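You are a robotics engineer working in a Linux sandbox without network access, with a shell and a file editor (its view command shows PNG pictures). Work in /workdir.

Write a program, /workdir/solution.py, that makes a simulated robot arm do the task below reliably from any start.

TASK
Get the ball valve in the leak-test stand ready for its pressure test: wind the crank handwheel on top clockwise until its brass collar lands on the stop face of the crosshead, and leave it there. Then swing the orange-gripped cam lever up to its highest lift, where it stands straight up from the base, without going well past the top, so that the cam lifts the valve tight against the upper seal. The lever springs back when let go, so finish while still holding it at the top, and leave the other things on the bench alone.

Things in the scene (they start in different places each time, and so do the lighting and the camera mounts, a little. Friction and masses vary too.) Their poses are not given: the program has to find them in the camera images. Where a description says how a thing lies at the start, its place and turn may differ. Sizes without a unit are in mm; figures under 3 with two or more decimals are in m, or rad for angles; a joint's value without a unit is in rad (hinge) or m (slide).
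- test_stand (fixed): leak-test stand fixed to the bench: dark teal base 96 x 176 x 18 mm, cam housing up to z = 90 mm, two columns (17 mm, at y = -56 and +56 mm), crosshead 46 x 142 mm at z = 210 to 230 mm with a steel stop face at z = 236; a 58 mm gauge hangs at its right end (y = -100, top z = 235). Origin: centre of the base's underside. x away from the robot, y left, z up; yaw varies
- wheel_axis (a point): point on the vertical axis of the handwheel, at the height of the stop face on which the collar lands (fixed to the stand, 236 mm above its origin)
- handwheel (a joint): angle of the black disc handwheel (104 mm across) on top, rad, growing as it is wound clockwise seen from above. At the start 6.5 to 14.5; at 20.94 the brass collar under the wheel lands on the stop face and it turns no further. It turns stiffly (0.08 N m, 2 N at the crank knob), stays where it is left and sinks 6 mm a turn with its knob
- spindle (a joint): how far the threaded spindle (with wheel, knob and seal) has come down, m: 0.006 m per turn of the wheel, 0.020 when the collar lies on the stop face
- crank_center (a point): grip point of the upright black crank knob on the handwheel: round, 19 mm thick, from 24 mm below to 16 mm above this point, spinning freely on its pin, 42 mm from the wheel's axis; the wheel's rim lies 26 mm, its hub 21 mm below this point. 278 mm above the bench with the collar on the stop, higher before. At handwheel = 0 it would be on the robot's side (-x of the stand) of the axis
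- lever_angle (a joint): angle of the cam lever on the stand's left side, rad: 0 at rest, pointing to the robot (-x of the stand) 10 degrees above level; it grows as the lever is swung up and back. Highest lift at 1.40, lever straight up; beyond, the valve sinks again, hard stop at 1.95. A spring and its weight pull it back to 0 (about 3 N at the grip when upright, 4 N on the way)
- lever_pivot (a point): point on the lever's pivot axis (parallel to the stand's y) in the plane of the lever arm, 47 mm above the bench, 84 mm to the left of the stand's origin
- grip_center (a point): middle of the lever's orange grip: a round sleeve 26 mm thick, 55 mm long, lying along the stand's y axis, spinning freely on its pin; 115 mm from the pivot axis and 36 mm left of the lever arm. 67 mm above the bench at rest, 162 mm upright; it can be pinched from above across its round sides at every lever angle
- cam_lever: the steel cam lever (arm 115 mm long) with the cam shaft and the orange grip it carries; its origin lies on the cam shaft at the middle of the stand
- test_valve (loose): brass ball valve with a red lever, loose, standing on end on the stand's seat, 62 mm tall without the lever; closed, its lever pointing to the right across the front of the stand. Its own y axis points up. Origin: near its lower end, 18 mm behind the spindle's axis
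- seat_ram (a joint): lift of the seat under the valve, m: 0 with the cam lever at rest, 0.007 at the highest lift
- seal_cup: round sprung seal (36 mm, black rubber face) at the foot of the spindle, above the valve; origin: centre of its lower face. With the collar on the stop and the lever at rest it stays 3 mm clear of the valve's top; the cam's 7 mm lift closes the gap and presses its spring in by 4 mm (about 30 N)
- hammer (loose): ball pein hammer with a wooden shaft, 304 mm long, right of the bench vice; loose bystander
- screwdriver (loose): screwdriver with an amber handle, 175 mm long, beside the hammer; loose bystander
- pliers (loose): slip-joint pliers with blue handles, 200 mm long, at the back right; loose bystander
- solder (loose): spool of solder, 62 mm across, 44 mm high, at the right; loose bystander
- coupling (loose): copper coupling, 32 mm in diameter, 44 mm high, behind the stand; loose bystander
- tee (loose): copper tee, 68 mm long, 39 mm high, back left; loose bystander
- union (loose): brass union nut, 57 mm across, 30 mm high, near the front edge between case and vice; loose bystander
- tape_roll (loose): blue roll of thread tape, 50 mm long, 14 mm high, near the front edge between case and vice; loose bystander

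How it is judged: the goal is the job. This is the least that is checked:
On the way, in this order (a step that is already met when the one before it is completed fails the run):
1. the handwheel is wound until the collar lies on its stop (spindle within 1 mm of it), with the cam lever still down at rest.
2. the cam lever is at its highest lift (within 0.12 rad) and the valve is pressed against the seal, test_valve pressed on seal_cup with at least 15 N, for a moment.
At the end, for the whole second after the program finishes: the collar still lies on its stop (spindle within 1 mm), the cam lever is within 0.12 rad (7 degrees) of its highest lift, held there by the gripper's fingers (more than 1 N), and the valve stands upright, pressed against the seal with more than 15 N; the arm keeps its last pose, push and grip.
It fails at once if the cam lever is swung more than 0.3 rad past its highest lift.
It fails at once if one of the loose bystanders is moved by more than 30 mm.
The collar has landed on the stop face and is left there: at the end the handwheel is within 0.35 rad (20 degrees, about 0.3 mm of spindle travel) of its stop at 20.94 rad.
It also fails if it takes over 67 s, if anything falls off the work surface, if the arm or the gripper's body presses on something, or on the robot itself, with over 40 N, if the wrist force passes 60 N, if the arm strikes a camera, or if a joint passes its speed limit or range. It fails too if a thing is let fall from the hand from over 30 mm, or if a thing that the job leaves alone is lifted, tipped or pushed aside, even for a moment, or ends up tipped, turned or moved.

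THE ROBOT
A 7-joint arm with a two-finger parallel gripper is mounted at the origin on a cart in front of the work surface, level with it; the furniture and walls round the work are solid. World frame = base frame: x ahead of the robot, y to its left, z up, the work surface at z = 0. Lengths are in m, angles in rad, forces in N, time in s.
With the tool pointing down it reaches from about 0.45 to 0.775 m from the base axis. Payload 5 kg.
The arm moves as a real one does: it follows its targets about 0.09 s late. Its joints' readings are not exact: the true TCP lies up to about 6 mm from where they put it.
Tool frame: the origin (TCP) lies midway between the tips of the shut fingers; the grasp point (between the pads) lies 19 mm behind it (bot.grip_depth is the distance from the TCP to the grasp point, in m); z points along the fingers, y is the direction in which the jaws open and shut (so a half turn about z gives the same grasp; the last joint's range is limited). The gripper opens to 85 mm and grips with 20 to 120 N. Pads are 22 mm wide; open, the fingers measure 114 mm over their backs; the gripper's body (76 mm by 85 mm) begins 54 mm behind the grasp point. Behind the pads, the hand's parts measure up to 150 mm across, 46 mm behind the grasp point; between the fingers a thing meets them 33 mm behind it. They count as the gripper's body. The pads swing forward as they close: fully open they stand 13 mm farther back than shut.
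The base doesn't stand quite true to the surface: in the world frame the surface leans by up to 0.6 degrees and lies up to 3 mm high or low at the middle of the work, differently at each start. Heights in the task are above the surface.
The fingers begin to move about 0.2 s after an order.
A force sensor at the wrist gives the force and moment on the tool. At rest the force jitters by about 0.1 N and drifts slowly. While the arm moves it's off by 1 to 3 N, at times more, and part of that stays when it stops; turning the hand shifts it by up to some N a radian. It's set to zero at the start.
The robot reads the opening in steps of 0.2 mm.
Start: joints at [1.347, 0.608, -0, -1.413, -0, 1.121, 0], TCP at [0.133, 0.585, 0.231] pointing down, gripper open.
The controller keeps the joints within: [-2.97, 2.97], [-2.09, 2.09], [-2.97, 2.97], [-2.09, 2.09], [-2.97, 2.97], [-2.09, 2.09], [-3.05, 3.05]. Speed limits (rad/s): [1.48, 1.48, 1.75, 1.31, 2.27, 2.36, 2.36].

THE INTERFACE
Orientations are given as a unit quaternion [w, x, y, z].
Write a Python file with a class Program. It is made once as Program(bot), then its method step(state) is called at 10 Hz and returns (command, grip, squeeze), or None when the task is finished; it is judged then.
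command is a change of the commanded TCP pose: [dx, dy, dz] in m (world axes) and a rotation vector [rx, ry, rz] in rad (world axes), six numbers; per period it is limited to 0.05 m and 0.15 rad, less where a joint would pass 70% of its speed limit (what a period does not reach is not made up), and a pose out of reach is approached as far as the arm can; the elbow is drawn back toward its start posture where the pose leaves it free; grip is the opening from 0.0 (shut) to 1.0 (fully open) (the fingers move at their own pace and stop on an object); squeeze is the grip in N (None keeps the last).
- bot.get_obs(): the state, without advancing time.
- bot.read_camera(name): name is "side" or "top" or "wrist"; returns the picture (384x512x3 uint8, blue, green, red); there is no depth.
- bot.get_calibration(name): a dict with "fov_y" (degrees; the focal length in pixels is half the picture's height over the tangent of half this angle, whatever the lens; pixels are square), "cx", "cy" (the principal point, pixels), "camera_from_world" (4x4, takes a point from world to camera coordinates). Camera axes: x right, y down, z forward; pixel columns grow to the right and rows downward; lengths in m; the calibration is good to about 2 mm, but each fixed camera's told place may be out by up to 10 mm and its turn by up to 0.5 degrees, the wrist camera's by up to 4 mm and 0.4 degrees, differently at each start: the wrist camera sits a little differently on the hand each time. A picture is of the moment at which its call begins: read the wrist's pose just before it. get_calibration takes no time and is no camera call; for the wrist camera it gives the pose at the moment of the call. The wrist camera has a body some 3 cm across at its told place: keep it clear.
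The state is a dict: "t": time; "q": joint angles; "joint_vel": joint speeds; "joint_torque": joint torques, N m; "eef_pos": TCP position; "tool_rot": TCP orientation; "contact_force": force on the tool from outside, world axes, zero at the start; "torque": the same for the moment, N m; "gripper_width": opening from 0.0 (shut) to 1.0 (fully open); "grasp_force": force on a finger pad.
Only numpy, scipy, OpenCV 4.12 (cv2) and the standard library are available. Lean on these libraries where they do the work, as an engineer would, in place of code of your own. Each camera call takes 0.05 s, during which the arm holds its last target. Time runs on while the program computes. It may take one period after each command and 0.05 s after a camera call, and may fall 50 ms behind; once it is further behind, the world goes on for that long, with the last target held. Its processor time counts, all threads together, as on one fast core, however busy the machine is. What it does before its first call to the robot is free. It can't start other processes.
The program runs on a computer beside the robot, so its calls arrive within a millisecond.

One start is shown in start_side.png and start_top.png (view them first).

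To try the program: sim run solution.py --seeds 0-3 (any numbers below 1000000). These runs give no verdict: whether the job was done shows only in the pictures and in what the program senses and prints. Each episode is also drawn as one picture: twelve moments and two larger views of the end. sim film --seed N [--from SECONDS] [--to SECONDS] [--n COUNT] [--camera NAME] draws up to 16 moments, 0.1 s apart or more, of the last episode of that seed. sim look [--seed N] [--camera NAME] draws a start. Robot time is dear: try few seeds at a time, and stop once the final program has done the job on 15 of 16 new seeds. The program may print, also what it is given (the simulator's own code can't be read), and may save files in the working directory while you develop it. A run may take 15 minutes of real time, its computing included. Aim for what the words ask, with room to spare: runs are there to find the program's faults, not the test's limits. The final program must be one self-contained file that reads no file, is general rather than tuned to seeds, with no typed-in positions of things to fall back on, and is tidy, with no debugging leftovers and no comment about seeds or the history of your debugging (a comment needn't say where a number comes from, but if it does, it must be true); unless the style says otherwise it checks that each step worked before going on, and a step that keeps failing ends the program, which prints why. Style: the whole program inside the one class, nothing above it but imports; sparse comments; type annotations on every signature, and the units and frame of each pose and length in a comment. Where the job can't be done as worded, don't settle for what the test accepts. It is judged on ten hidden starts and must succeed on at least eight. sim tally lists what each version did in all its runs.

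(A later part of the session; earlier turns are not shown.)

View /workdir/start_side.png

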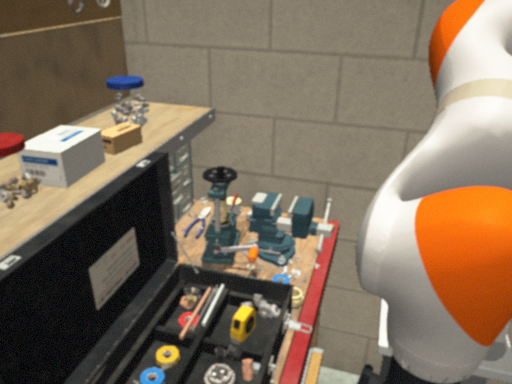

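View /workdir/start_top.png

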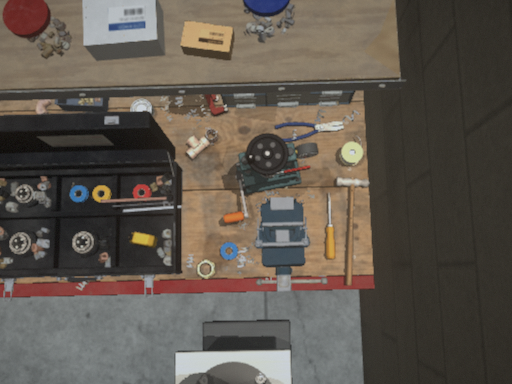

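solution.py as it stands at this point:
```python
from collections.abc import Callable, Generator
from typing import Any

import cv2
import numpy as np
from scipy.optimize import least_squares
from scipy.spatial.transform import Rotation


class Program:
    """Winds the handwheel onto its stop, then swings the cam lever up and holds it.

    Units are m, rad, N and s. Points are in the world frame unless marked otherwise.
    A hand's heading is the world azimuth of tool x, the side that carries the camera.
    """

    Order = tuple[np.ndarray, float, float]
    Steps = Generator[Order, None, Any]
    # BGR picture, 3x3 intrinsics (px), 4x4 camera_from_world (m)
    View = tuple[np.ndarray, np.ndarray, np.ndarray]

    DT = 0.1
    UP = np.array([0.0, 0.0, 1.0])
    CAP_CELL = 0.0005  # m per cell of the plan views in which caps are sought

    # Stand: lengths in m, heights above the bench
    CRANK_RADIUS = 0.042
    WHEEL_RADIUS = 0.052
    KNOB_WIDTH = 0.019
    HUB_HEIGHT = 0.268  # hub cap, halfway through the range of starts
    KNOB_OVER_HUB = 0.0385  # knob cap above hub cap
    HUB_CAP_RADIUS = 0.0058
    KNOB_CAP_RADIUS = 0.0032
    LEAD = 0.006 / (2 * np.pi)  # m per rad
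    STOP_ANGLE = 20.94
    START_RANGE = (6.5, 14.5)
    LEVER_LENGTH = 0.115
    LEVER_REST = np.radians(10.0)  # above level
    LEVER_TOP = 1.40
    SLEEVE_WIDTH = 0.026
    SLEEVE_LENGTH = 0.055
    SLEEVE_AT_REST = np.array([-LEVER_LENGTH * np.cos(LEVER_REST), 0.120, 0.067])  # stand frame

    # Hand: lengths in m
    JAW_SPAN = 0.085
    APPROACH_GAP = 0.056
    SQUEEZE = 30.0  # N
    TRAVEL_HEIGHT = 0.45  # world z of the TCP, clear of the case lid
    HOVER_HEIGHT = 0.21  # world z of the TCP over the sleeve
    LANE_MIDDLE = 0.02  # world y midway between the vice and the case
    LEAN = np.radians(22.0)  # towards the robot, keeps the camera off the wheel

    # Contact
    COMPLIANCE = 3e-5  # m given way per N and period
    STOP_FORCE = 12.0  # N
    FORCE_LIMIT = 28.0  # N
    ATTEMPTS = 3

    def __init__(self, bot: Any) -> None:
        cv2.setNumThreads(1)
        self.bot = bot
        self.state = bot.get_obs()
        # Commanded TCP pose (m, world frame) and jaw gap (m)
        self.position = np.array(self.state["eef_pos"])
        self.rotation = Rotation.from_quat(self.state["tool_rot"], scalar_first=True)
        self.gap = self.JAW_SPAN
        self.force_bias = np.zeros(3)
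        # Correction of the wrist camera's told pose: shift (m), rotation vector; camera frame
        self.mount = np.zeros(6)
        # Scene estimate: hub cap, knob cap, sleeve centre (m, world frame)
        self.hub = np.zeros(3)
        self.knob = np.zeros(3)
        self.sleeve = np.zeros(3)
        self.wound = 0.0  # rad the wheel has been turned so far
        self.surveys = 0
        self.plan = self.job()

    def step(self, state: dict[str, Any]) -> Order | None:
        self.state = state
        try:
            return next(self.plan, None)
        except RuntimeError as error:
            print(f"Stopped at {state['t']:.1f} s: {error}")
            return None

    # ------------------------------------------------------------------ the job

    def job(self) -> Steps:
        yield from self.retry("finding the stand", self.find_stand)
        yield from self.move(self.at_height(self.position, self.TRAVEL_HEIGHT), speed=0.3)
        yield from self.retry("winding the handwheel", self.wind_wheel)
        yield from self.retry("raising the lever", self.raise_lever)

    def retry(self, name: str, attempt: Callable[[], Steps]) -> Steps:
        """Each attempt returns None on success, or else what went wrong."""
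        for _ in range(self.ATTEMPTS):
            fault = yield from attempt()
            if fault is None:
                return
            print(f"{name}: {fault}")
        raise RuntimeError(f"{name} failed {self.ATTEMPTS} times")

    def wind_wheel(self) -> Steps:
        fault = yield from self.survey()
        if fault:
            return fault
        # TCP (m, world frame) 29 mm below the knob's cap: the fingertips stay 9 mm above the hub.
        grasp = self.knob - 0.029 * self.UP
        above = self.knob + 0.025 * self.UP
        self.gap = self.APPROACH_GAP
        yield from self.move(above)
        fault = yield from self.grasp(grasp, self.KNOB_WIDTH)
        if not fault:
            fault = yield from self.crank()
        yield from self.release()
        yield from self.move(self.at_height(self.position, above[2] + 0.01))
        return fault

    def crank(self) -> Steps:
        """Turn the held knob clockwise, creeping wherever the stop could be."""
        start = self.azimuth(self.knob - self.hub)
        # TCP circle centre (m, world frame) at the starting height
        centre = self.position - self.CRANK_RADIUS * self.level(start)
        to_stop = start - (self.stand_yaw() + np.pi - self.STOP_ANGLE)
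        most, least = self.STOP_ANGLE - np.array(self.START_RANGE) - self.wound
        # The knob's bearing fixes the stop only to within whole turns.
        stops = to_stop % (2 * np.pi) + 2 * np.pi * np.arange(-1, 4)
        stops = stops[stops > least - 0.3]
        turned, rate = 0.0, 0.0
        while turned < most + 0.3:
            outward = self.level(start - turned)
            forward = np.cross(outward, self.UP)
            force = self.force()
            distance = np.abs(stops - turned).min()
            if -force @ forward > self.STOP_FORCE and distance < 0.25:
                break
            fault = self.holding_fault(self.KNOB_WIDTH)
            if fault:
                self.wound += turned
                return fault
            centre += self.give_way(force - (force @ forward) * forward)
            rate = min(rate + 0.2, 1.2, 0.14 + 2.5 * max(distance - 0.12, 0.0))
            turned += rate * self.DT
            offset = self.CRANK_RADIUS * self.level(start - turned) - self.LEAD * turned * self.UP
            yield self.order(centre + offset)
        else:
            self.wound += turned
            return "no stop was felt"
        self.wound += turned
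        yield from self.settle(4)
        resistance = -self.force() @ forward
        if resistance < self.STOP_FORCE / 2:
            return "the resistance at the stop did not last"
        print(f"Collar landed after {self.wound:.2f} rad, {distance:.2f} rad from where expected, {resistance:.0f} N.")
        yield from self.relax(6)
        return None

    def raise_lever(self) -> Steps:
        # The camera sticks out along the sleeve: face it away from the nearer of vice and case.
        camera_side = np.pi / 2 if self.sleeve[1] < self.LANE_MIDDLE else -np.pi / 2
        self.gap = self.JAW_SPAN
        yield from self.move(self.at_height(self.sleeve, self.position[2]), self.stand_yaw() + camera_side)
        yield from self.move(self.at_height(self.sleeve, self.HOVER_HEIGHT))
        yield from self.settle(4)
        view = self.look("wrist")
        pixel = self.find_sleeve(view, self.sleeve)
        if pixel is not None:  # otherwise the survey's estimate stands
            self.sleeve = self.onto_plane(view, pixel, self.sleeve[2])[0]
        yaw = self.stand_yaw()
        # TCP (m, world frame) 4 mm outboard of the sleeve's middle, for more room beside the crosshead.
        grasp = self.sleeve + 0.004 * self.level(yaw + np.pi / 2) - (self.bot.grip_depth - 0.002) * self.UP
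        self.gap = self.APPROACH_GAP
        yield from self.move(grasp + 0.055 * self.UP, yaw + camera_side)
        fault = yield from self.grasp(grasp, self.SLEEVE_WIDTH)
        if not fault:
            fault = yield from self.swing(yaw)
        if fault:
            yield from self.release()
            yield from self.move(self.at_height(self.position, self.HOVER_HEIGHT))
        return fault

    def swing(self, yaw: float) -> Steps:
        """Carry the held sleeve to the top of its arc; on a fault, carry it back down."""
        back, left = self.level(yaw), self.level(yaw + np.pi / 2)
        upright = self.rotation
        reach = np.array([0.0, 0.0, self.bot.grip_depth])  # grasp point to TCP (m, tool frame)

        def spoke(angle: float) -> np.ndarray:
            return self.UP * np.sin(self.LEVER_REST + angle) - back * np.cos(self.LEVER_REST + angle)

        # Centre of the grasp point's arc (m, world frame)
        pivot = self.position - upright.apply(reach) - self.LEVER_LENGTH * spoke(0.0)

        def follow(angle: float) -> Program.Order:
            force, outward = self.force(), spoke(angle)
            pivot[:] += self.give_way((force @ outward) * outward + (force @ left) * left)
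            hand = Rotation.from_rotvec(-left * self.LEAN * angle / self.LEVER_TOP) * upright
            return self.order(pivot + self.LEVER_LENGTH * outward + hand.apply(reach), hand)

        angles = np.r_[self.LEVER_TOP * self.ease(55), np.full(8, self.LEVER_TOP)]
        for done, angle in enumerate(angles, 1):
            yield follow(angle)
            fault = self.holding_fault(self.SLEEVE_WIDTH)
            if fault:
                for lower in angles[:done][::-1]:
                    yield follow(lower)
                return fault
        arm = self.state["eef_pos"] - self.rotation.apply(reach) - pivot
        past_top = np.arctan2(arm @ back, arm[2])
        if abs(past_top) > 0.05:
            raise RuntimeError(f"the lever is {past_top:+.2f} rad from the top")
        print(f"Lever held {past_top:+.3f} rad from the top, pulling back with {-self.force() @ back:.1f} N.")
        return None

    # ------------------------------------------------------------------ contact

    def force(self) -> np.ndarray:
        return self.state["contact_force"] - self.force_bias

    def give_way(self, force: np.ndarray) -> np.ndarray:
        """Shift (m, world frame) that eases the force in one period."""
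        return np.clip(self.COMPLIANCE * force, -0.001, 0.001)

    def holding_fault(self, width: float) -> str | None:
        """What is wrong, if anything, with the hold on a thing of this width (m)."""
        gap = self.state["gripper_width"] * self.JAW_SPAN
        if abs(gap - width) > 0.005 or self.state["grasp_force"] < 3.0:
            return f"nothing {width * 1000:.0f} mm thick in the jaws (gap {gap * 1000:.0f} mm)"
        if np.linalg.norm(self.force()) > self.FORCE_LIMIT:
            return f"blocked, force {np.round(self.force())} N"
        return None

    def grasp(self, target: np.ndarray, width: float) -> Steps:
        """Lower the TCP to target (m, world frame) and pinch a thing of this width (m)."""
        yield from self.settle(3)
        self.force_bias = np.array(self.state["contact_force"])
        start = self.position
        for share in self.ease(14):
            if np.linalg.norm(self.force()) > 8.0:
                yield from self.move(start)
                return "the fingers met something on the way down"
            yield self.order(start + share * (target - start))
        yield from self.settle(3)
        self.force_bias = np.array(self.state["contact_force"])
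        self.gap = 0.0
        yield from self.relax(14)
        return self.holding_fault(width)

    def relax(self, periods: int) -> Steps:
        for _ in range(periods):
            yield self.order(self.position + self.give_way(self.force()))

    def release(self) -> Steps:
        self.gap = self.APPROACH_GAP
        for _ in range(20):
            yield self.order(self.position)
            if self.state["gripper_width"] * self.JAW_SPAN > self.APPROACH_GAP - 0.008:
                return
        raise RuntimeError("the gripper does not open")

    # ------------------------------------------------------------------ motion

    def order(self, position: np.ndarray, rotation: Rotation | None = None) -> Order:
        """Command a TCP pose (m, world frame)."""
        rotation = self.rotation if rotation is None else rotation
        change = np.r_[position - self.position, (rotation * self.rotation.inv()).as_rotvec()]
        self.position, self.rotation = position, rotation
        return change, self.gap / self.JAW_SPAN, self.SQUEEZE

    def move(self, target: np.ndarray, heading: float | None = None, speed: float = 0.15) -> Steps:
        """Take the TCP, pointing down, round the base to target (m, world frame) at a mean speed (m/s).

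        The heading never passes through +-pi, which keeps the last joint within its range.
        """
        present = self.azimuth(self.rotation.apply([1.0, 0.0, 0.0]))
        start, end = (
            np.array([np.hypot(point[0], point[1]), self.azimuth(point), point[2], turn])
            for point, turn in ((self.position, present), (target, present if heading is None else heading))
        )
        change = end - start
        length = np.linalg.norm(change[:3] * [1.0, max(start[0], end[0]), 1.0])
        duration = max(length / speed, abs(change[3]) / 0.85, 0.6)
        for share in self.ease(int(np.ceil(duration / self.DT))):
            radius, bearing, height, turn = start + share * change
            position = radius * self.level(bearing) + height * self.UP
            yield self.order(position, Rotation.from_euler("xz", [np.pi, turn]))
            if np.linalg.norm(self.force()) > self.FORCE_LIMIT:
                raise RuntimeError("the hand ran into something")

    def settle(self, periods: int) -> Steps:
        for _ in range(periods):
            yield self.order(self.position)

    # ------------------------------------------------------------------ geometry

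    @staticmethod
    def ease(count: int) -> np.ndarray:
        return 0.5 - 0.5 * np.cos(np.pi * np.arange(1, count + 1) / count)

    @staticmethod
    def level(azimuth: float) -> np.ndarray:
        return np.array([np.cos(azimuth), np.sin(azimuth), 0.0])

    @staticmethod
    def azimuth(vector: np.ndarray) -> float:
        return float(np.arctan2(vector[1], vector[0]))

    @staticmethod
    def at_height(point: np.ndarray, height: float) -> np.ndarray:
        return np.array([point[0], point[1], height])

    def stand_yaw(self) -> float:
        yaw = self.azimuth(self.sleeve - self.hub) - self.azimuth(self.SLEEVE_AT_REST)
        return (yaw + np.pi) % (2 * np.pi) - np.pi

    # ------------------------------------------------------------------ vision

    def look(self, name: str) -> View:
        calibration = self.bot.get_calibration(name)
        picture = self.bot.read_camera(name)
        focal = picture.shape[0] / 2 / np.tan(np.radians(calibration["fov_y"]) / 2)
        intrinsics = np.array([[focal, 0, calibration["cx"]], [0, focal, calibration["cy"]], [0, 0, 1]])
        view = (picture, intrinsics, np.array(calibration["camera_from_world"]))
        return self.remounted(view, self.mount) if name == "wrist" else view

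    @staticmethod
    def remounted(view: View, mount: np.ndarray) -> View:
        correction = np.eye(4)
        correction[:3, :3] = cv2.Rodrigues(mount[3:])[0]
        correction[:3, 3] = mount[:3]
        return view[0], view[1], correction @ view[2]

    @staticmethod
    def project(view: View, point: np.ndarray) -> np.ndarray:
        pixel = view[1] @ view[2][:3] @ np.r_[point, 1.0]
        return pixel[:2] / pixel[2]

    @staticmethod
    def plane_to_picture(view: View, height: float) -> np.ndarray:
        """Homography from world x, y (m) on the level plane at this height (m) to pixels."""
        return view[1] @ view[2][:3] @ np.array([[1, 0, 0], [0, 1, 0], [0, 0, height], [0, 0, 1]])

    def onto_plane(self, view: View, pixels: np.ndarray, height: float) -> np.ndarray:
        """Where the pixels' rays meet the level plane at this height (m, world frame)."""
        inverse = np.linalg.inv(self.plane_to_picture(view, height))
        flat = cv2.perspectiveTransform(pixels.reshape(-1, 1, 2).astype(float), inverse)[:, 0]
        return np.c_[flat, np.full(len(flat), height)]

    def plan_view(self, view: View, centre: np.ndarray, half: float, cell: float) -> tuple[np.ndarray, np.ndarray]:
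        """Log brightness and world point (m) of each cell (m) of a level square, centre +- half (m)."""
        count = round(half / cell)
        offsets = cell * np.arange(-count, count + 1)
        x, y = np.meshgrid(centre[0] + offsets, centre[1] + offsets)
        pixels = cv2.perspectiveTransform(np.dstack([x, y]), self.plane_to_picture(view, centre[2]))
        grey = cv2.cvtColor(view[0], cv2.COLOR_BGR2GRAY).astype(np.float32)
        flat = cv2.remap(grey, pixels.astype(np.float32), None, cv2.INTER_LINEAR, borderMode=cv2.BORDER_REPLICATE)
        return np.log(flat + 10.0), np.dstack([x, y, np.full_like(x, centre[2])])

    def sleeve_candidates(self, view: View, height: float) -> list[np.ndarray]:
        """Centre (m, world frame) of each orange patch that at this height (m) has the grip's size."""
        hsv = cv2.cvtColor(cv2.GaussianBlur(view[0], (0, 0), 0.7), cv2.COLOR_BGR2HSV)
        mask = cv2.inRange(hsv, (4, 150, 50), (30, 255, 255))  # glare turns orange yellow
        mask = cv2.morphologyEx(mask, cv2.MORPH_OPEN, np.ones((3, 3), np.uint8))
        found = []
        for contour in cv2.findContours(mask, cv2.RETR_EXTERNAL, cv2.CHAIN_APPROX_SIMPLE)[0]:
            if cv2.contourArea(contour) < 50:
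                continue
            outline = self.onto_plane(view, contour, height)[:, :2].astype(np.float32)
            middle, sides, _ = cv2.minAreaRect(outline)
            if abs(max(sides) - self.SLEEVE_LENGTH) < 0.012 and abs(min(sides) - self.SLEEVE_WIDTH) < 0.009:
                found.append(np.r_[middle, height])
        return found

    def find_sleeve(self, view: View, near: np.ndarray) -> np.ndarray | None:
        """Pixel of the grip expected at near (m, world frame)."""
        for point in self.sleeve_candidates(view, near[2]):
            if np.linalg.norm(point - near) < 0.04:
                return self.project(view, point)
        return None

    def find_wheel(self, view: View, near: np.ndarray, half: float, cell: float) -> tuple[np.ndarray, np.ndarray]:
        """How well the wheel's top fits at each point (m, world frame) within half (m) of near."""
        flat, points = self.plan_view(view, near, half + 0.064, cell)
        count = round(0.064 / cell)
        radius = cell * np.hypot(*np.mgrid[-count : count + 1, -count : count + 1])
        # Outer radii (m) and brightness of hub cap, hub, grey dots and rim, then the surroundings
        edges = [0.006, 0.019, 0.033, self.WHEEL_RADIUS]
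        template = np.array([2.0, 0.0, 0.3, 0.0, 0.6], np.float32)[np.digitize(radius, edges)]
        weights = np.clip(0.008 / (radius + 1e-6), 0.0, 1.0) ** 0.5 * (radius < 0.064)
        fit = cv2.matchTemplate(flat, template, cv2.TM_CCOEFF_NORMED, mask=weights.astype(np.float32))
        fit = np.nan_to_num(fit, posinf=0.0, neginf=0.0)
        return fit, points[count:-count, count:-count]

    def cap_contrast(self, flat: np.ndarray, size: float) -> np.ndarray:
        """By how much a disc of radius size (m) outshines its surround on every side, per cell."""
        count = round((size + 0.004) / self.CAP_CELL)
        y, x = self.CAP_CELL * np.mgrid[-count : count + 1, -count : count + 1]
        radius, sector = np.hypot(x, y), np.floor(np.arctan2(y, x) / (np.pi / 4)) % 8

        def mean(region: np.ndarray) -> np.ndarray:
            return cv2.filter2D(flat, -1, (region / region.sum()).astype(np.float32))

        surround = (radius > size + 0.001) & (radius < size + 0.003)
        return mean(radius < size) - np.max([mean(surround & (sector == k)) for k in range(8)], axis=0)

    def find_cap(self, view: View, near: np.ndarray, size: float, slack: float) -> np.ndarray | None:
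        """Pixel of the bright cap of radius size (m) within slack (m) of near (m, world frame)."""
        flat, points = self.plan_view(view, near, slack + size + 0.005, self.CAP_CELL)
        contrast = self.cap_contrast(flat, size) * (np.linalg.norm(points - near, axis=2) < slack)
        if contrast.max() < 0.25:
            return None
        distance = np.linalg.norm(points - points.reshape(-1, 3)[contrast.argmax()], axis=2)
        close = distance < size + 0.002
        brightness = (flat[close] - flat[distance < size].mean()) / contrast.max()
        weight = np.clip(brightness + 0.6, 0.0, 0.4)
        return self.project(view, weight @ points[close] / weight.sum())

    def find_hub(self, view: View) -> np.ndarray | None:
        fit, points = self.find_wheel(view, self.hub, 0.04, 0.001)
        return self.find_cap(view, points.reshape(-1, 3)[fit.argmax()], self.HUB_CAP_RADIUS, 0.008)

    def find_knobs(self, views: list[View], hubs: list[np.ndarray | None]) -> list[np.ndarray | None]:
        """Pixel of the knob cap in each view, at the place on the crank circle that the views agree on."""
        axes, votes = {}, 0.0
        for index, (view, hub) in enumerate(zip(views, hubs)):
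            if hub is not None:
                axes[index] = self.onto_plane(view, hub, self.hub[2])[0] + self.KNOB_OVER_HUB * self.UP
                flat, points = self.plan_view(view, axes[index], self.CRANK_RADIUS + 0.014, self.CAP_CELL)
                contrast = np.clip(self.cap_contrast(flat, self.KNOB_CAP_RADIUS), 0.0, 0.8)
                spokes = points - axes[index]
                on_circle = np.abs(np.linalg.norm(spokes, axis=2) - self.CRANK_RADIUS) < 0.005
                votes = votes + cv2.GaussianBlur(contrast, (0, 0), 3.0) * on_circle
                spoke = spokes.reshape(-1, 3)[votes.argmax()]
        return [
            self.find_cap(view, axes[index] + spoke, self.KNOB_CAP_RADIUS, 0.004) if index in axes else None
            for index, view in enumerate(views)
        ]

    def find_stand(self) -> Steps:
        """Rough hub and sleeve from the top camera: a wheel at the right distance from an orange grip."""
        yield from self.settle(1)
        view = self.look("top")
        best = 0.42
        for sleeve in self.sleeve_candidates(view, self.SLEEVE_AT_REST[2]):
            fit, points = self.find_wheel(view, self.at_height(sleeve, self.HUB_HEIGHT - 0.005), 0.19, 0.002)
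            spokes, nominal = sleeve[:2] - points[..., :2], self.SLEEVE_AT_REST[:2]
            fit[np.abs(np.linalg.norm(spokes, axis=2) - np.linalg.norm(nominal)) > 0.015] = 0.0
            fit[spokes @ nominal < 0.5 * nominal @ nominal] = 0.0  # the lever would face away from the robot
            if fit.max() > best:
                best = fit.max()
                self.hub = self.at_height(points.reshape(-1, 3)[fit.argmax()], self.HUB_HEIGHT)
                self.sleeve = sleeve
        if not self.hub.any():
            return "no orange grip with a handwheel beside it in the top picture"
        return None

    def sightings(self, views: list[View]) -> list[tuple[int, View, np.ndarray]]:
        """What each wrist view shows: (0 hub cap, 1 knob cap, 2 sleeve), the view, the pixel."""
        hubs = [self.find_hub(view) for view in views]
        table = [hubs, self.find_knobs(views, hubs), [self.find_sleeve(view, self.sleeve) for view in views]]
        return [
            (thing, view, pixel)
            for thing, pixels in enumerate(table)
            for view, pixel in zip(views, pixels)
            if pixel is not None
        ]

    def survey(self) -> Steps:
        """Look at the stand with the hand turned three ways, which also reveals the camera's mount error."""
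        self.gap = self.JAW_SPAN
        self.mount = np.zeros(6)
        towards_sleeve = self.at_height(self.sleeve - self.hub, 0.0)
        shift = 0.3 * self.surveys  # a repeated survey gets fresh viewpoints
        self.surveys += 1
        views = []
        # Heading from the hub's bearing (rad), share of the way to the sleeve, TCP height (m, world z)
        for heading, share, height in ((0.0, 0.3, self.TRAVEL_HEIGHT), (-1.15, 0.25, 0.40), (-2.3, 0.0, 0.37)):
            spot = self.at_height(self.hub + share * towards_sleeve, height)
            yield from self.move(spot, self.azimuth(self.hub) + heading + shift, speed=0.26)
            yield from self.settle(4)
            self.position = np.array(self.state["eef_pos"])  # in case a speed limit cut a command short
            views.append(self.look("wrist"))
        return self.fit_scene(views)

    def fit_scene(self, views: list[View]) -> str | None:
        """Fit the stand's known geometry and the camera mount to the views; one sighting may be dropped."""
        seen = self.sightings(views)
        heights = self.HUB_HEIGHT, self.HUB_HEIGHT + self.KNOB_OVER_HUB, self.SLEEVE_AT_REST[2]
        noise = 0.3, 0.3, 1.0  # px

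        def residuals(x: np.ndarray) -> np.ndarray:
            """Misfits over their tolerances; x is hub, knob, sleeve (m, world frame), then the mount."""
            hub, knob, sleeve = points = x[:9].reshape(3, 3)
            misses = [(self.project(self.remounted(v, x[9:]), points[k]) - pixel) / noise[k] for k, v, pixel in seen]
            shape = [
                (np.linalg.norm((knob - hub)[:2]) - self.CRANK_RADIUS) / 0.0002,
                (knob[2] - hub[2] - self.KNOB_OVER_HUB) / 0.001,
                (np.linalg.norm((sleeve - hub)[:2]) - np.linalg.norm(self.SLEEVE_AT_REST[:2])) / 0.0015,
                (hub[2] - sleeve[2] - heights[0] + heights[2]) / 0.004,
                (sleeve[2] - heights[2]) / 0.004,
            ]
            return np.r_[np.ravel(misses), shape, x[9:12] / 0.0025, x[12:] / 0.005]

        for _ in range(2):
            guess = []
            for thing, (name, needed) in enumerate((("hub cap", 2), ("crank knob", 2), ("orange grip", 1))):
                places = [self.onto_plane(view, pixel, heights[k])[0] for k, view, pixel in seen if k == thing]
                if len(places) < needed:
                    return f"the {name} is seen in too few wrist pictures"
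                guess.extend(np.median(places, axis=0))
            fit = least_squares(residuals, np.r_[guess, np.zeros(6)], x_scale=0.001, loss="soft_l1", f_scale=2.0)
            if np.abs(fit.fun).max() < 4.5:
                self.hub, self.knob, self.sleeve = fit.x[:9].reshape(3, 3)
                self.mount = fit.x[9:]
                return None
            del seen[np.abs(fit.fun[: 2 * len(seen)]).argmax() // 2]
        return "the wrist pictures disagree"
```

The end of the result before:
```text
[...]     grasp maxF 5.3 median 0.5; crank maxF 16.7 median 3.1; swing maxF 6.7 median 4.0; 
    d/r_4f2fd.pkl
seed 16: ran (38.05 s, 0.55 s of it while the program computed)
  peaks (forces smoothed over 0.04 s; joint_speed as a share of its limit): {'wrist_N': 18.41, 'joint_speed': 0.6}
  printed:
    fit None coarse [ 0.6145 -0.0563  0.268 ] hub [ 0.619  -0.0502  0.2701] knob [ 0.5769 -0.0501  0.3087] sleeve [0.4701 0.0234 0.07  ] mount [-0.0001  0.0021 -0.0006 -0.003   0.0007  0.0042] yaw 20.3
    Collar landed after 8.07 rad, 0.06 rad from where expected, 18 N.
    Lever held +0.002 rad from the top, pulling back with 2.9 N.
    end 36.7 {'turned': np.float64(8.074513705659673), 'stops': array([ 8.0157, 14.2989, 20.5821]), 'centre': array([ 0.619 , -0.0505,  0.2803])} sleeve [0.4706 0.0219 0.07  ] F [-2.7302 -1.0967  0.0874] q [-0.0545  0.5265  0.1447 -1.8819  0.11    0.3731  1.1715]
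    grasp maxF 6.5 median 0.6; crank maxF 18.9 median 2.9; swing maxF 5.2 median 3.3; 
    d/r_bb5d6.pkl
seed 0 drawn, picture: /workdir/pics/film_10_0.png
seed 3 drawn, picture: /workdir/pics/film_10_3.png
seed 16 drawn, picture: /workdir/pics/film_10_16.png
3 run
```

```bash
cd /workdir; cat > chk.py <<'E'
import pickle,cv2,numpy as np
from solution import Program as P
from scipy.spatial.transform import Rotation as R
row=[]
for f,hub,yaw in [('81efb',(.6659,-.1134),-22.8),('4f2fd',(.6278,-.0088),27.9),('bb5d6',(.619,-.0502),20.3)]:
    L,V=pickle.load(open(f'd/r_{f}.pkl','rb')); v=V[-1][1]
    c=P.project(v,np.r_[hub,.15]).astype(int)
    row.append(cv2.resize((255*(v[0][c[1]-65:c[1]+65,c[0]-50:c[0]+60]/255.)**.7).astype('u1'),None,fx=5.5,fy=5.5,interpolation=cv2.INTER_CUBIC))
    st=L[-1][0]; w=V[-2][1]; s0=min((l[0] for l in L if l[3]=='raise_lever/settle'),key=lambda s:-s['t'])
    off=R.from_quat(s0['tool_rot'],scalar_first=True).inv().apply(np.linalg.inv(w[2])[:3,3]-s0['eef_pos'])
    cam=np.array([l[0]['eef_pos']+R.from_quat(l[0]['tool_rot'],scalar_first=True).apply(off) for l in L])
    r=np.hypot(*(cam[:,:2]-hub).T); dw=np.hypot(np.maximum(r-.052,0),np.maximum(np.abs(cam[:,2]-.25)-.006,0))
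    box=lambda lo,hi:np.linalg.norm(np.maximum(np.maximum(lo-cam,cam-hi),0),axis=1).min()
    print(f,off.round(4),'camera centre to wheel',dw.min().round(3),'lid',box(np.array([.66,.135,0]),np.array([.73,.7,.41])).round(3),'vice',box(np.array([.37,-.21,0]),np.array([.57,-.09,.18])).round(3))
cv2.imwrite('m.png',np.hstack(row))
E
python3 chk.py
```

View /workdir/m.png

```text
81efb [ 0.0751 -0.0169 -0.1412] camera centre to wheel 0.032 lid 0.177 vice 0.067
4f2fd [ 0.0733 -0.0158 -0.1419] camera centre to wheel 0.032 lid 0.141 vice 0.08
bb5d6 [ 0.0754 -0.0146 -0.1412] camera centre to wheel 0.031 lid 0.174 vice 0.052
```

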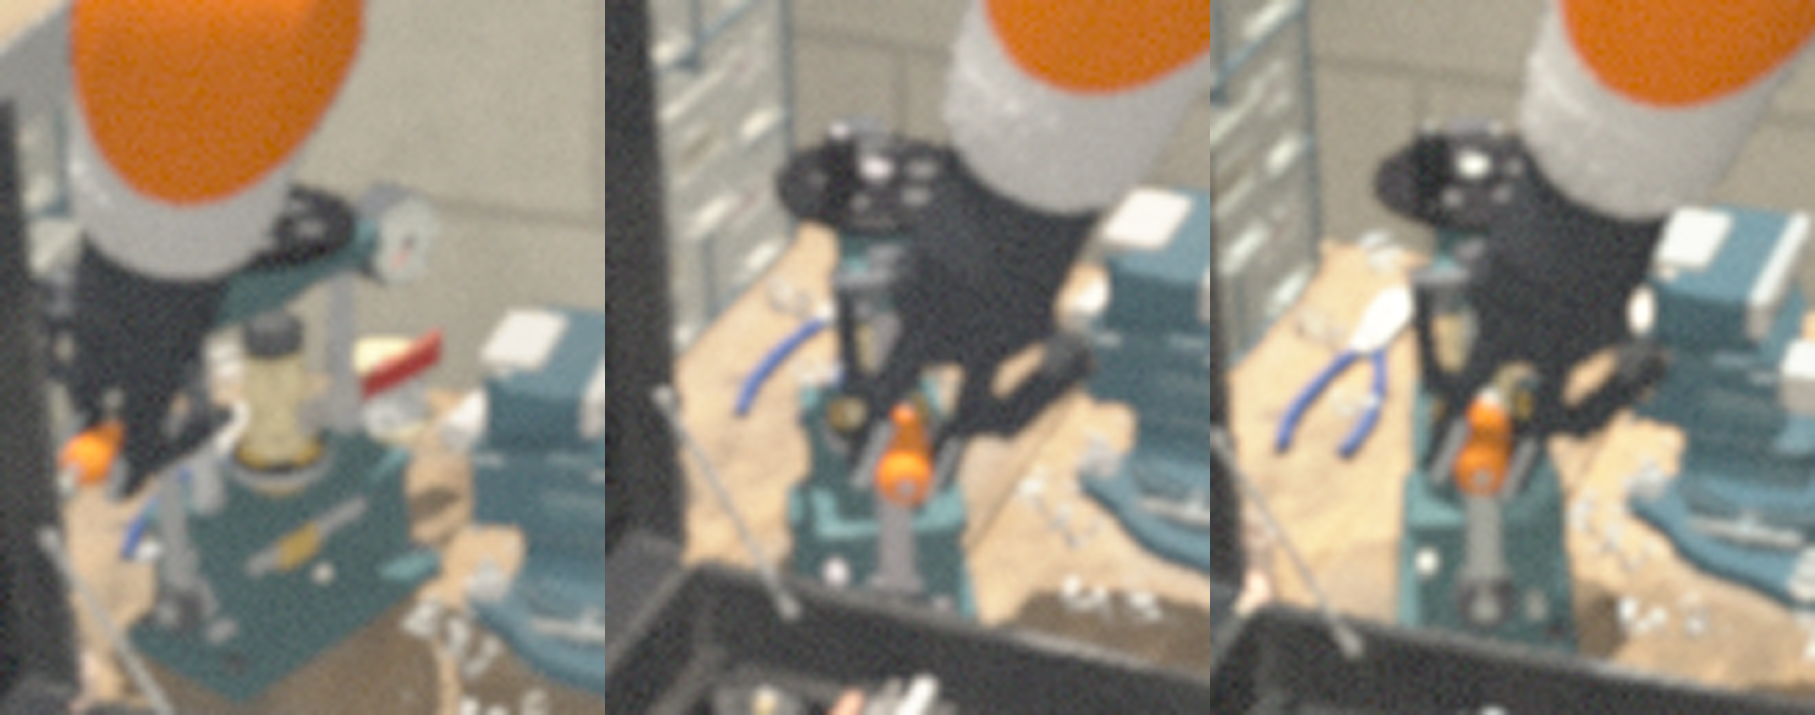

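```bash
cd /workdir; python3 - <<'E'
s=open('solution.py').read()
a='''            if fault:
                for lower in'''
assert s.count(a)==1
s=s.replace(a,'''            if fault:
                if self.state["gripper_width"] * self.JAW_SPAN < self.SLEEVE_WIDTH - 0.005:
                    self.gap = self.JAW_SPAN  # the sleeve is lost: shut jaws would come down on it
                for lower in''')
s=s.replace("# world y midway between the vice and the case","# world y, about midway between the vice and the case")
s=s.replace("HUB_HEIGHT = 0.268  # hub cap, halfway","HUB_HEIGHT = 0.268  # hub cap, about halfway")
open('solution.py','w').write(s)
E
sim run solution.py --seeds 100-103; sim run solution.py --seeds 104-107
```

```text
seed 100: ran (48.39 s, 0.54 s of it while the program computed)
  peaks (forces smoothed over 0.04 s; joint_speed as a share of its limit): {'wrist_N': 16.69, 'joint_speed': 0.6}
  printed:
    Collar landed after 12.98 rad, 0.06 rad from where expected, 16 N.
    Lever held +0.002 rad from the top, pulling back with 3.2 N.
seed 101: ran (44.11 s, 0.36 s of it while the program computed)
  peaks (forces smoothed over 0.04 s; joint_speed as a share of its limit): {'wrist_N': 19.53, 'joint_speed': 0.6}
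  printed:
    Collar landed after 12.72 rad, 0.06 rad from where expected, 19 N.
    Lever held +0.002 rad from the top, pulling back with 2.3 N.
seed 102: ran (47.68 s, 0.43 s of it while the program computed)
  peaks (forces smoothed over 0.04 s; joint_speed as a share of its limit): {'wrist_N': 16.67, 'joint_speed': 0.6}
  printed:
    Collar landed after 12.55 rad, 0.05 rad from where expected, 16 N.
    Lever held +0.002 rad from the top, pulling back with 3.0 N.
seed 103: ran (40.12 s, 0.27 s of it while the program computed)
  peaks (forces smoothed over 0.04 s; joint_speed as a share of its limit): {'wrist_N': 20.45, 'joint_speed': 0.6}
  printed:
    Collar landed after 10.99 rad, 0.05 rad from where expected, 19 N.
    Lever held +0.002 rad from the top, pulling back with 2.6 N.
seed 100 drawn, picture: /workdir/pics/film_14_100.png
seed 101 drawn, picture: /workdir/pics/film_14_101.png
seed 102 drawn, picture: /workdir/pics/film_14_102.png
seed 103 drawn, picture: /workdir/pics/film_14_103.png
4 run
seed 104: ran (37.52 s, 0.37 s of it while the program computed)
  peaks (forces smoothed over 0.04 s; joint_speed as a share of its limit): {'wrist_N': 16.22, 'joint_speed': 0.6}
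  printed:
    Collar landed after 7.90 rad, 0.05 rad from where expected, 15 N.
    Lever held +0.002 rad from the top, pulling back with 2.1 N.
seed 105: ran (41.0 s, 0.25 s of it while the program computed)
  peaks (forces smoothed over 0.04 s; joint_speed as a share of its limit): {'wrist_N': 17.58, 'joint_speed': 0.6}
  printed:
    Collar landed after 12.22 rad, 0.07 rad from where expected, 17 N.
    Lever held +0.002 rad from the top, pulling back with 2.7 N.
seed 106: ran (45.43 s, 0.28 s of it while the program computed)
  peaks (forces smoothed over 0.04 s; joint_speed as a share of its limit): {'wrist_N': 18.87, 'joint_speed': 0.6}
  printed:
    Collar landed after 14.08 rad, 0.06 rad from where expected, 19 N.
    Lever held +0.002 rad from the top, pulling back with 2.5 N.
seed 107: ran (38.11 s, 0.46 s of it while the program computed)
  peaks (forces smoothed over 0.04 s; joint_speed as a share of its limit): {'wrist_N': 18.67, 'joint_speed': 0.6}
  printed:
    Collar landed after 7.98 rad, 0.07 rad from where expected, 19 N.
    Lever held +0.002 rad from the top, pulling back with 2.3 N.
seed 104 drawn, picture: /workdir/pics/film_18_104.png
seed 105 drawn, picture: /workdir/pics/film_18_105.png
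seed 106 drawn, picture: /workdir/pics/film_18_106.png
seed 107 drawn, picture: /workdir/pics/film_18_107.png
4 run
```

```bash
cd /workdir; sim run solution.py --seeds 108-111; sim run solution.py --seeds 112-115; python3 - <<'E'
import cv2,glob,numpy as np
for k,rg in enumerate((range(100,108),range(108,116))):
    t=[]
    for s in rg:
        im=cv2.imread(glob.glob(f'pics/film_*_{s}.png')[0]); e=cv2.resize(im[675:],None,fx=.8,fy=.8,interpolation=cv2.INTER_AREA)
        cv2.putText(e,str(s),(200,30),0,1,(0,255,255),2); t.append(e)
    cv2.imwrite(f'e{k}.png',np.vstack([np.hstack(t[i:i+2]) for i in (0,2,4,6)]))
E
```

View /workdir/e0.png

View /workdir/e1.png

```text
seed 108: ran (38.93 s, 0.38 s of it while the program computed)
  peaks (forces smoothed over 0.04 s; joint_speed as a share of its limit): {'wrist_N': 18.42, 'joint_speed': 0.6}
  printed:
    Collar landed after 9.54 rad, 0.04 rad from where expected, 18 N.
    Lever held +0.002 rad from the top, pulling back with 3.0 N.
seed 109: ran (36.57 s, 0.62 s of it while the program computed)
  peaks (forces smoothed over 0.04 s; joint_speed as a share of its limit): {'wrist_N': 19.45, 'joint_speed': 0.6}
  printed:
    Collar landed after 6.51 rad, 0.06 rad from where expected, 19 N.
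    Lever held +0.002 rad from the top, pulling back with 2.5 N.
seed 110: ran (39.97 s, 0.42 s of it while the program computed)
  peaks (forces smoothed over 0.04 s; joint_speed as a share of its limit): {'wrist_N': 16.83, 'joint_speed': 0.6}
  printed:
    Collar landed after 10.92 rad, 0.05 rad from where expected, 16 N.
    Lever held +0.002 rad from the top, pulling back with 2.8 N.
seed 111: ran (44.78 s, 0.42 s of it while the program computed)
  peaks (forces smoothed over 0.04 s; joint_speed as a share of its limit): {'wrist_N': 18.14, 'joint_speed': 0.6}
  printed:
    Collar landed after 12.93 rad, 0.06 rad from where expected, 18 N.
    Lever held +0.002 rad from the top, pulling back with 2.5 N.
seed 108 drawn, picture: /workdir/pics/film_22_108.png
seed 109 drawn, picture: /workdir/pics/film_22_109.png
seed 110 drawn, picture: /workdir/pics/film_22_110.png
seed 111 drawn, picture: /workdir/pics/film_22_111.png
4 run
seed 112: ran (41.74 s, 0.39 s of it while the program computed)
  peaks (forces smoothed over 0.04 s; joint_speed as a share of its limit): {'wrist_N': 16.08, 'joint_speed': 0.6}
  printed:
    Collar landed after 8.72 rad, 0.05 rad from where expected, 15 N.
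    Lever held +0.002 rad from the top, pulling back with 2.6 N.
seed 113: ran (38.36 s, 0.51 s of it while the program computed)
  peaks (forces smoothed over 0.04 s; joint_speed as a share of its limit): {'wrist_N': 18.26, 'joint_speed': 0.6}
  printed:
    Collar landed after 8.83 rad, 0.05 rad from where expected, 18 N.
    Lever held +0.002 rad from the top, pulling back with 3.1 N.
seed 114: ran (45.13 s, 0.38 s of it while the program computed)
  peaks (forces smoothed over 0.04 s; joint_speed as a share of its limit): {'wrist_N': 15.92, 'joint_speed': 0.6}
  printed:
    Collar landed after 13.62 rad, 0.05 rad from where expected, 15 N.
    Lever held +0.002 rad from the top, pulling back with 2.6 N.
seed 115: ran (44.45 s, 0.4 s of it while the program computed)
  peaks (forces smoothed over 0.04 s; joint_speed as a share of its limit): {'wrist_N': 19.52, 'joint_speed': 0.6}
  printed:
    Collar landed after 11.04 rad, 0.06 rad from where expected, 19 N.
    Lever held +0.002 rad from the top, pulling back with 2.7 N.
seed 112 drawn, picture: /workdir/pics/film_26_112.png
seed 113 drawn, picture: /workdir/pics/film_26_113.png
seed 114 drawn, picture: /workdir/pics/film_26_114.png
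seed 115 drawn, picture: /workdir/pics/film_26_115.png
4 run
```

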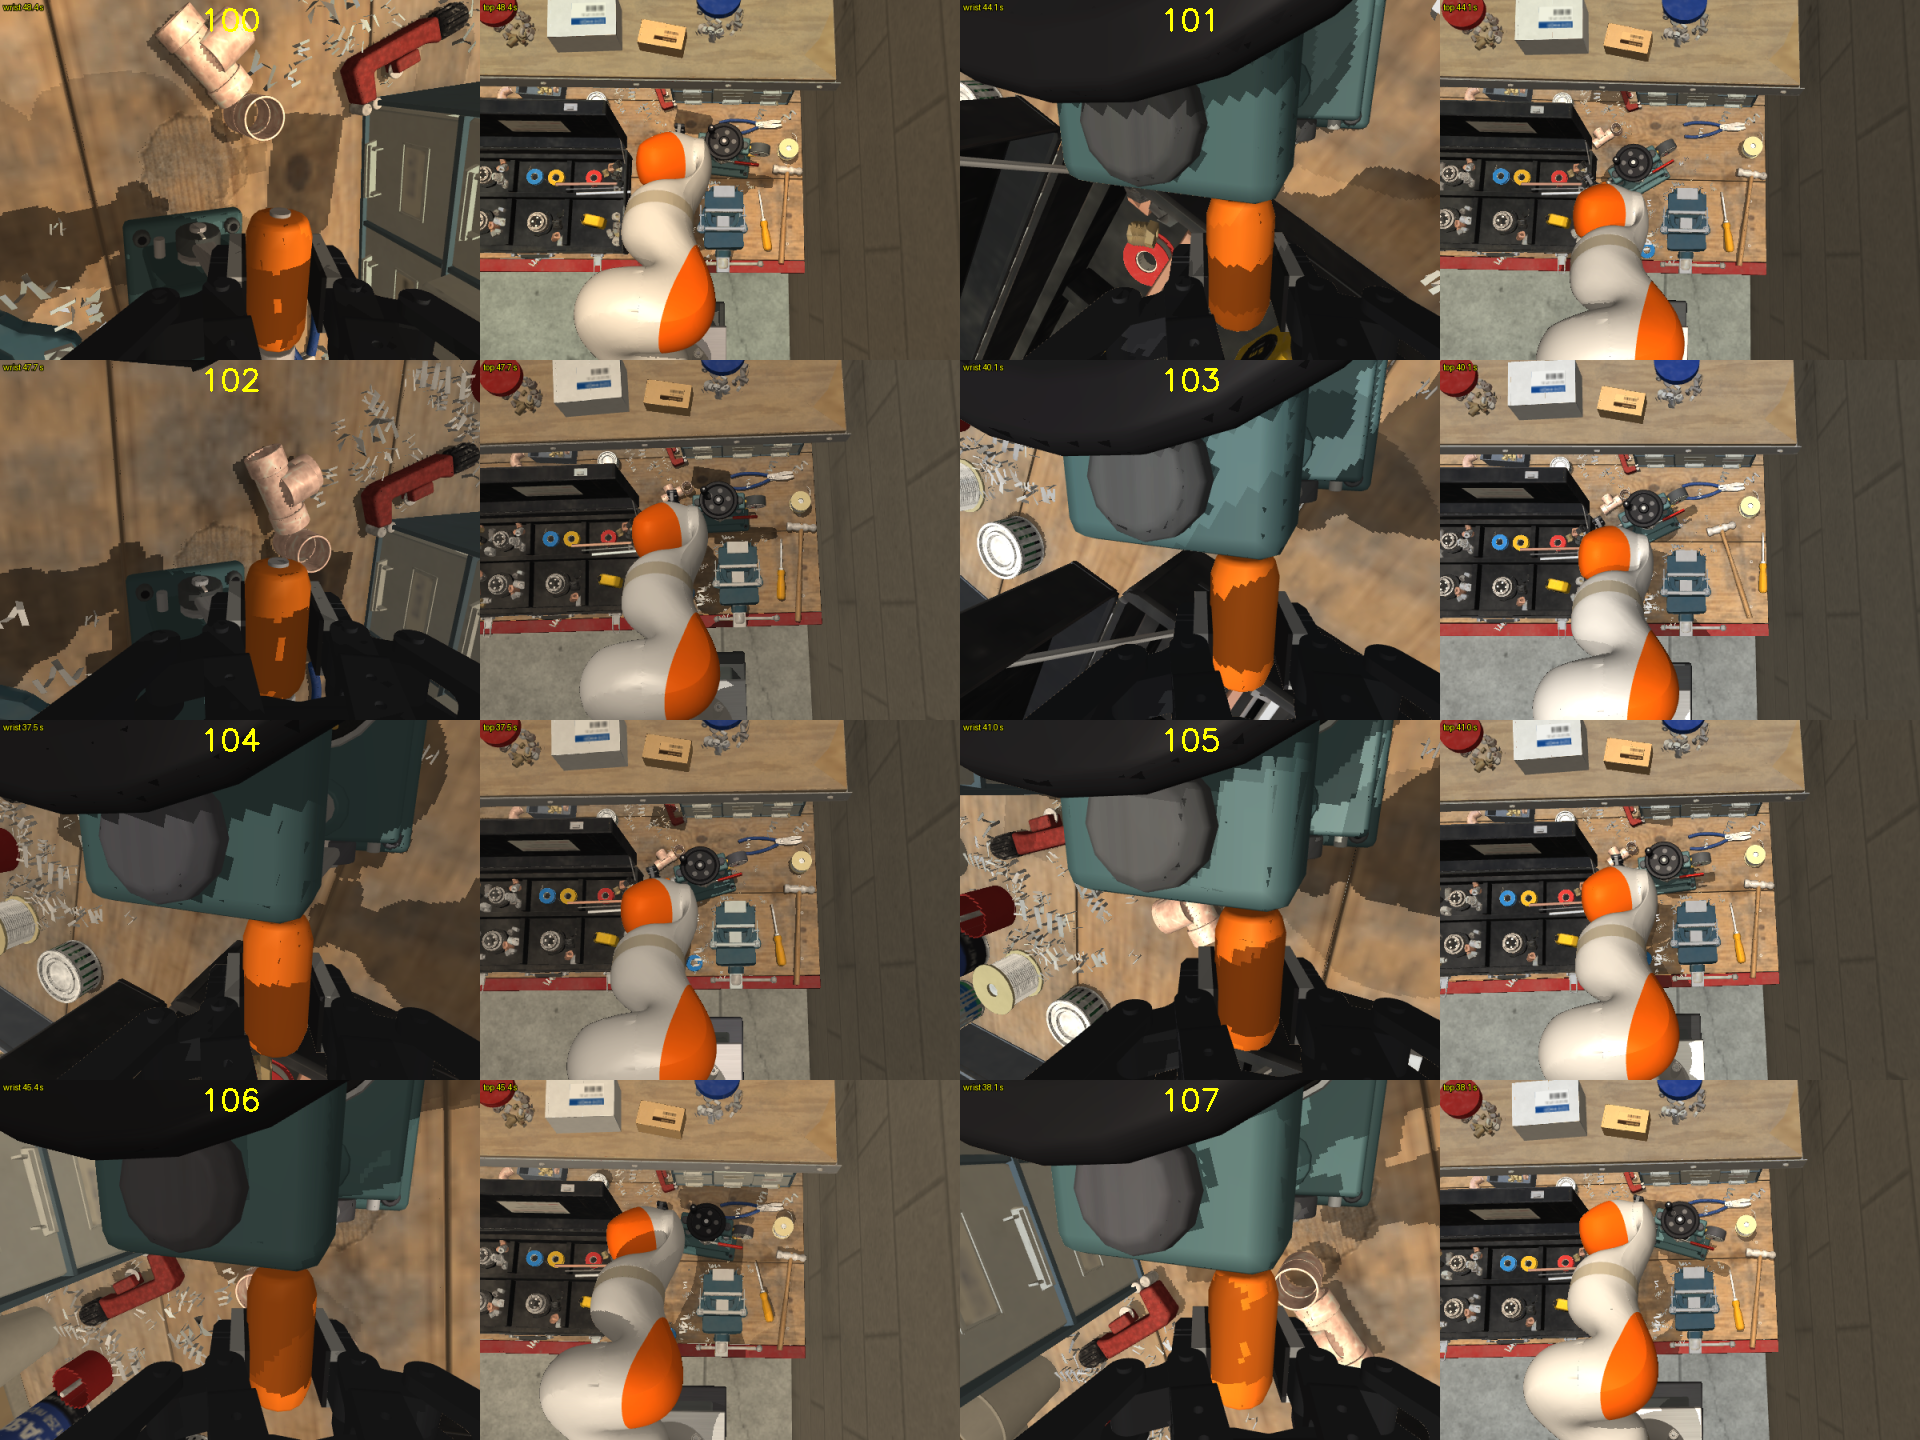

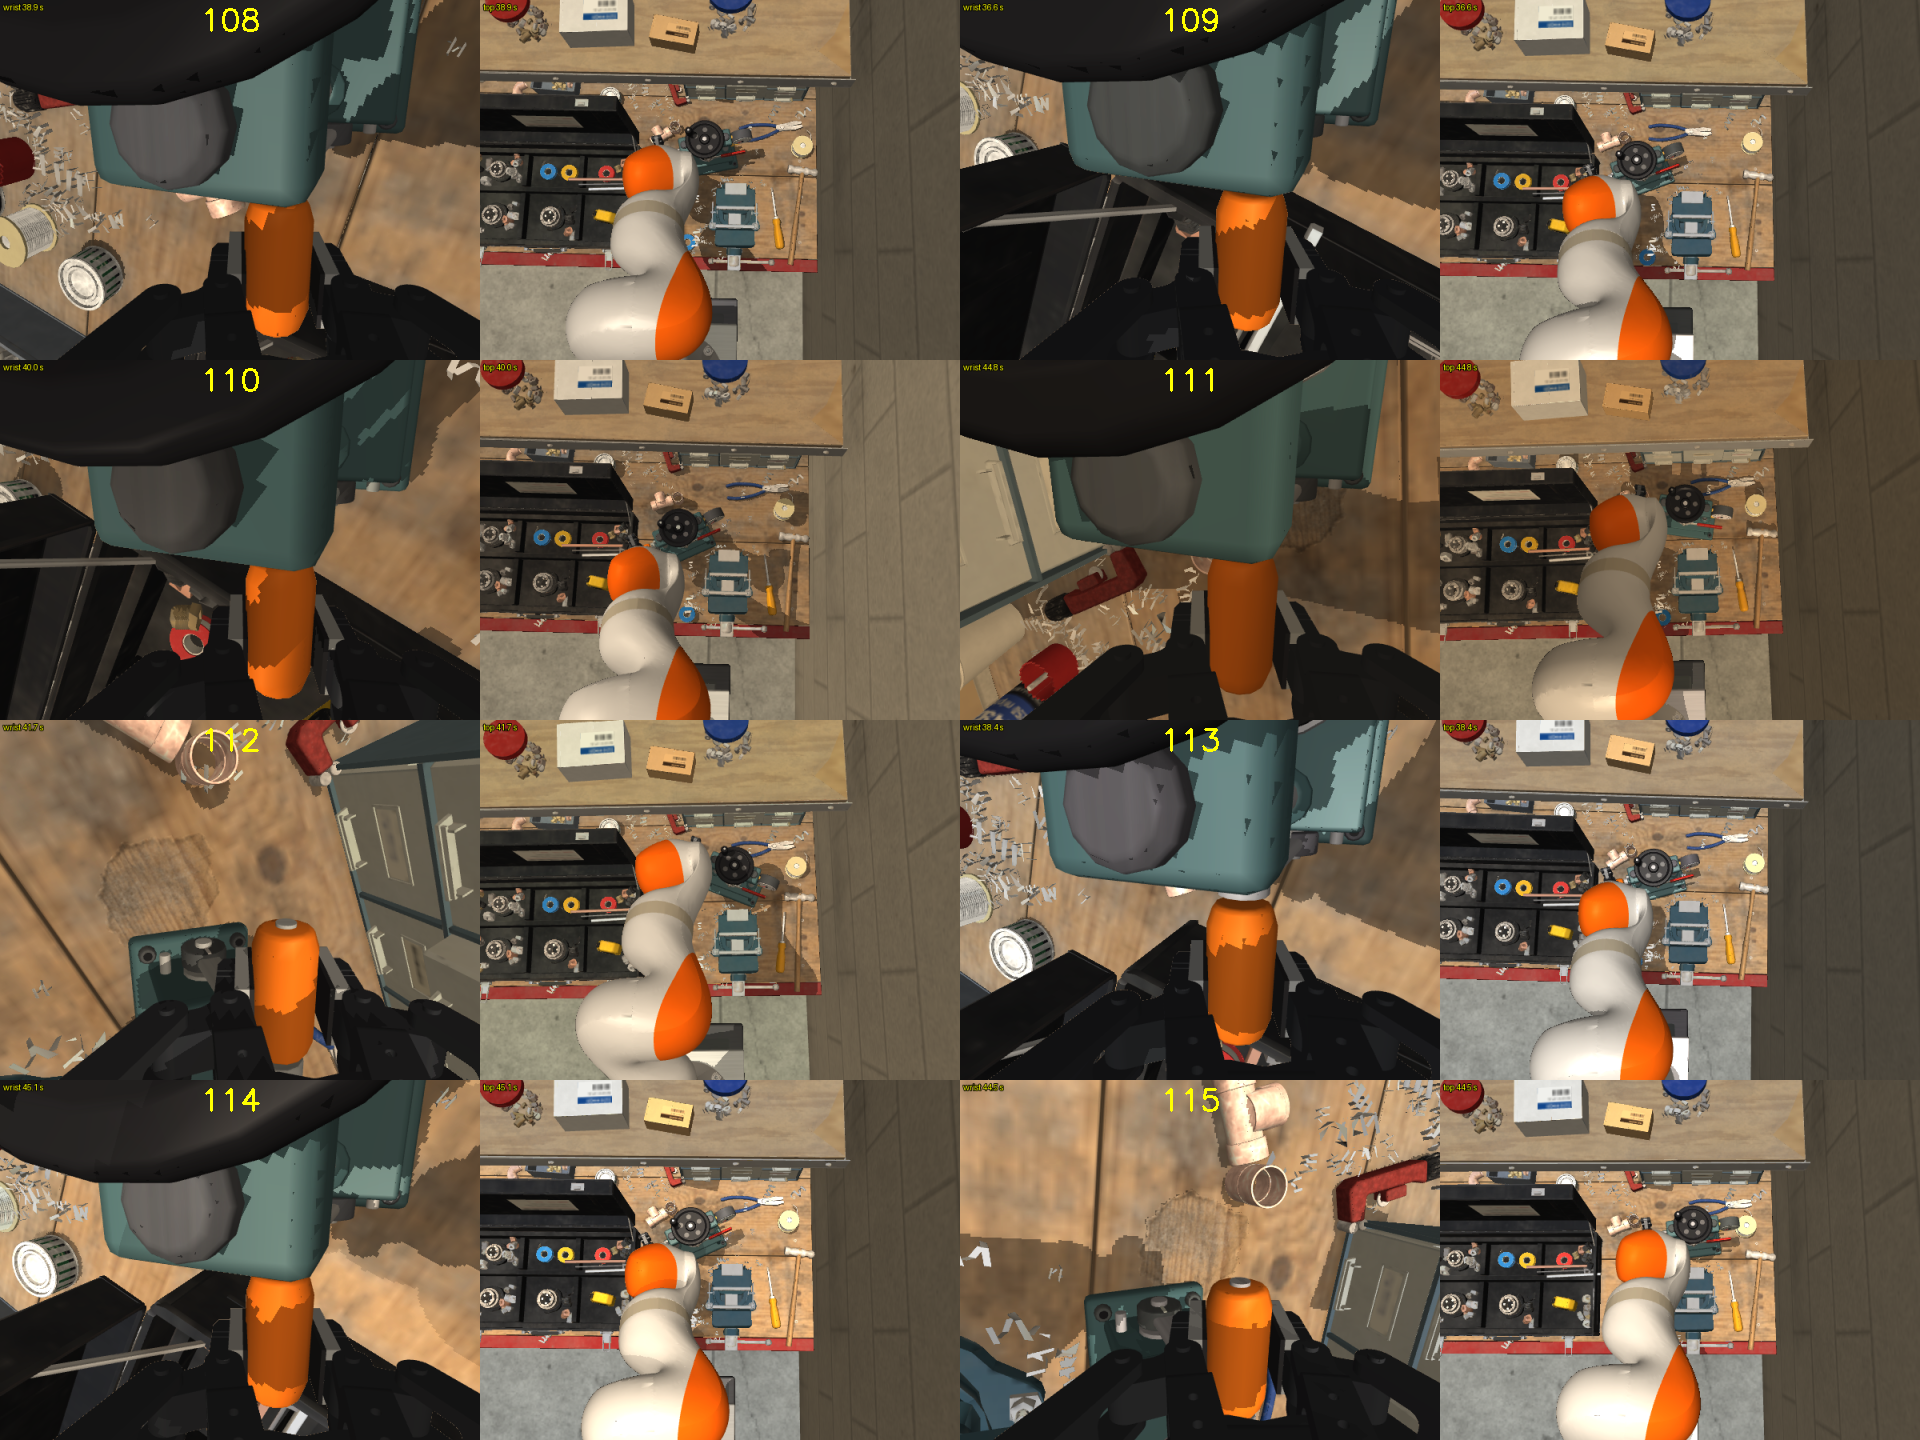

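```bash
cd /workdir; sim film --seed 103 --from 0 --to 40 --n 2 --camera top | tee o.txt; cp $(grep -o '/workdir/pics/[^ ]*png' o.txt | tail -1) m.png; sim tally solution.py; awk 'length>120' solution.py
```

View /workdir/m.png

```text
picture: /workdir/pics/part_0_103.png
version 1, p0.py: 1 runs, on seeds 0; peak wrist force 0 N, highest fall 0 mm, largest shift of a thing to be left alone 5 mm
version 2, p1.py: 1 runs, on seeds 7; peak wrist force 2 N, highest fall 0 mm, largest shift of a thing to be left alone 3 mm
version 3, dev.py: 1 runs, on seeds 7; peak wrist force 17 N, highest fall 0 mm, largest shift of a thing to be left alone 3 mm
version 4, dev.py: 4 runs, on seeds 2-3,12,14; peak wrist force 19 N, highest fall 0 mm, largest shift of a thing to be left alone 3 mm
version 5, dev.py: 3 runs, on seeds 0,3,16; peak wrist force 20 N, highest fall 0 mm, largest shift of a thing to be left alone 3 mm
version 6, solution.py as it stands: 16 runs, on seeds 100-115; peak wrist force 20 N, highest fall 0 mm, largest shift of a thing to be left alone 3 mm
```

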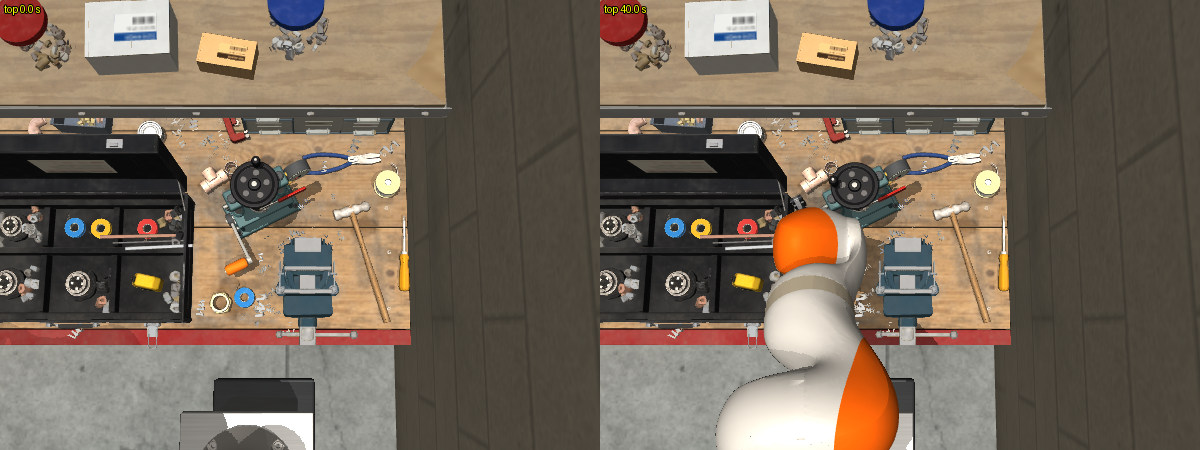

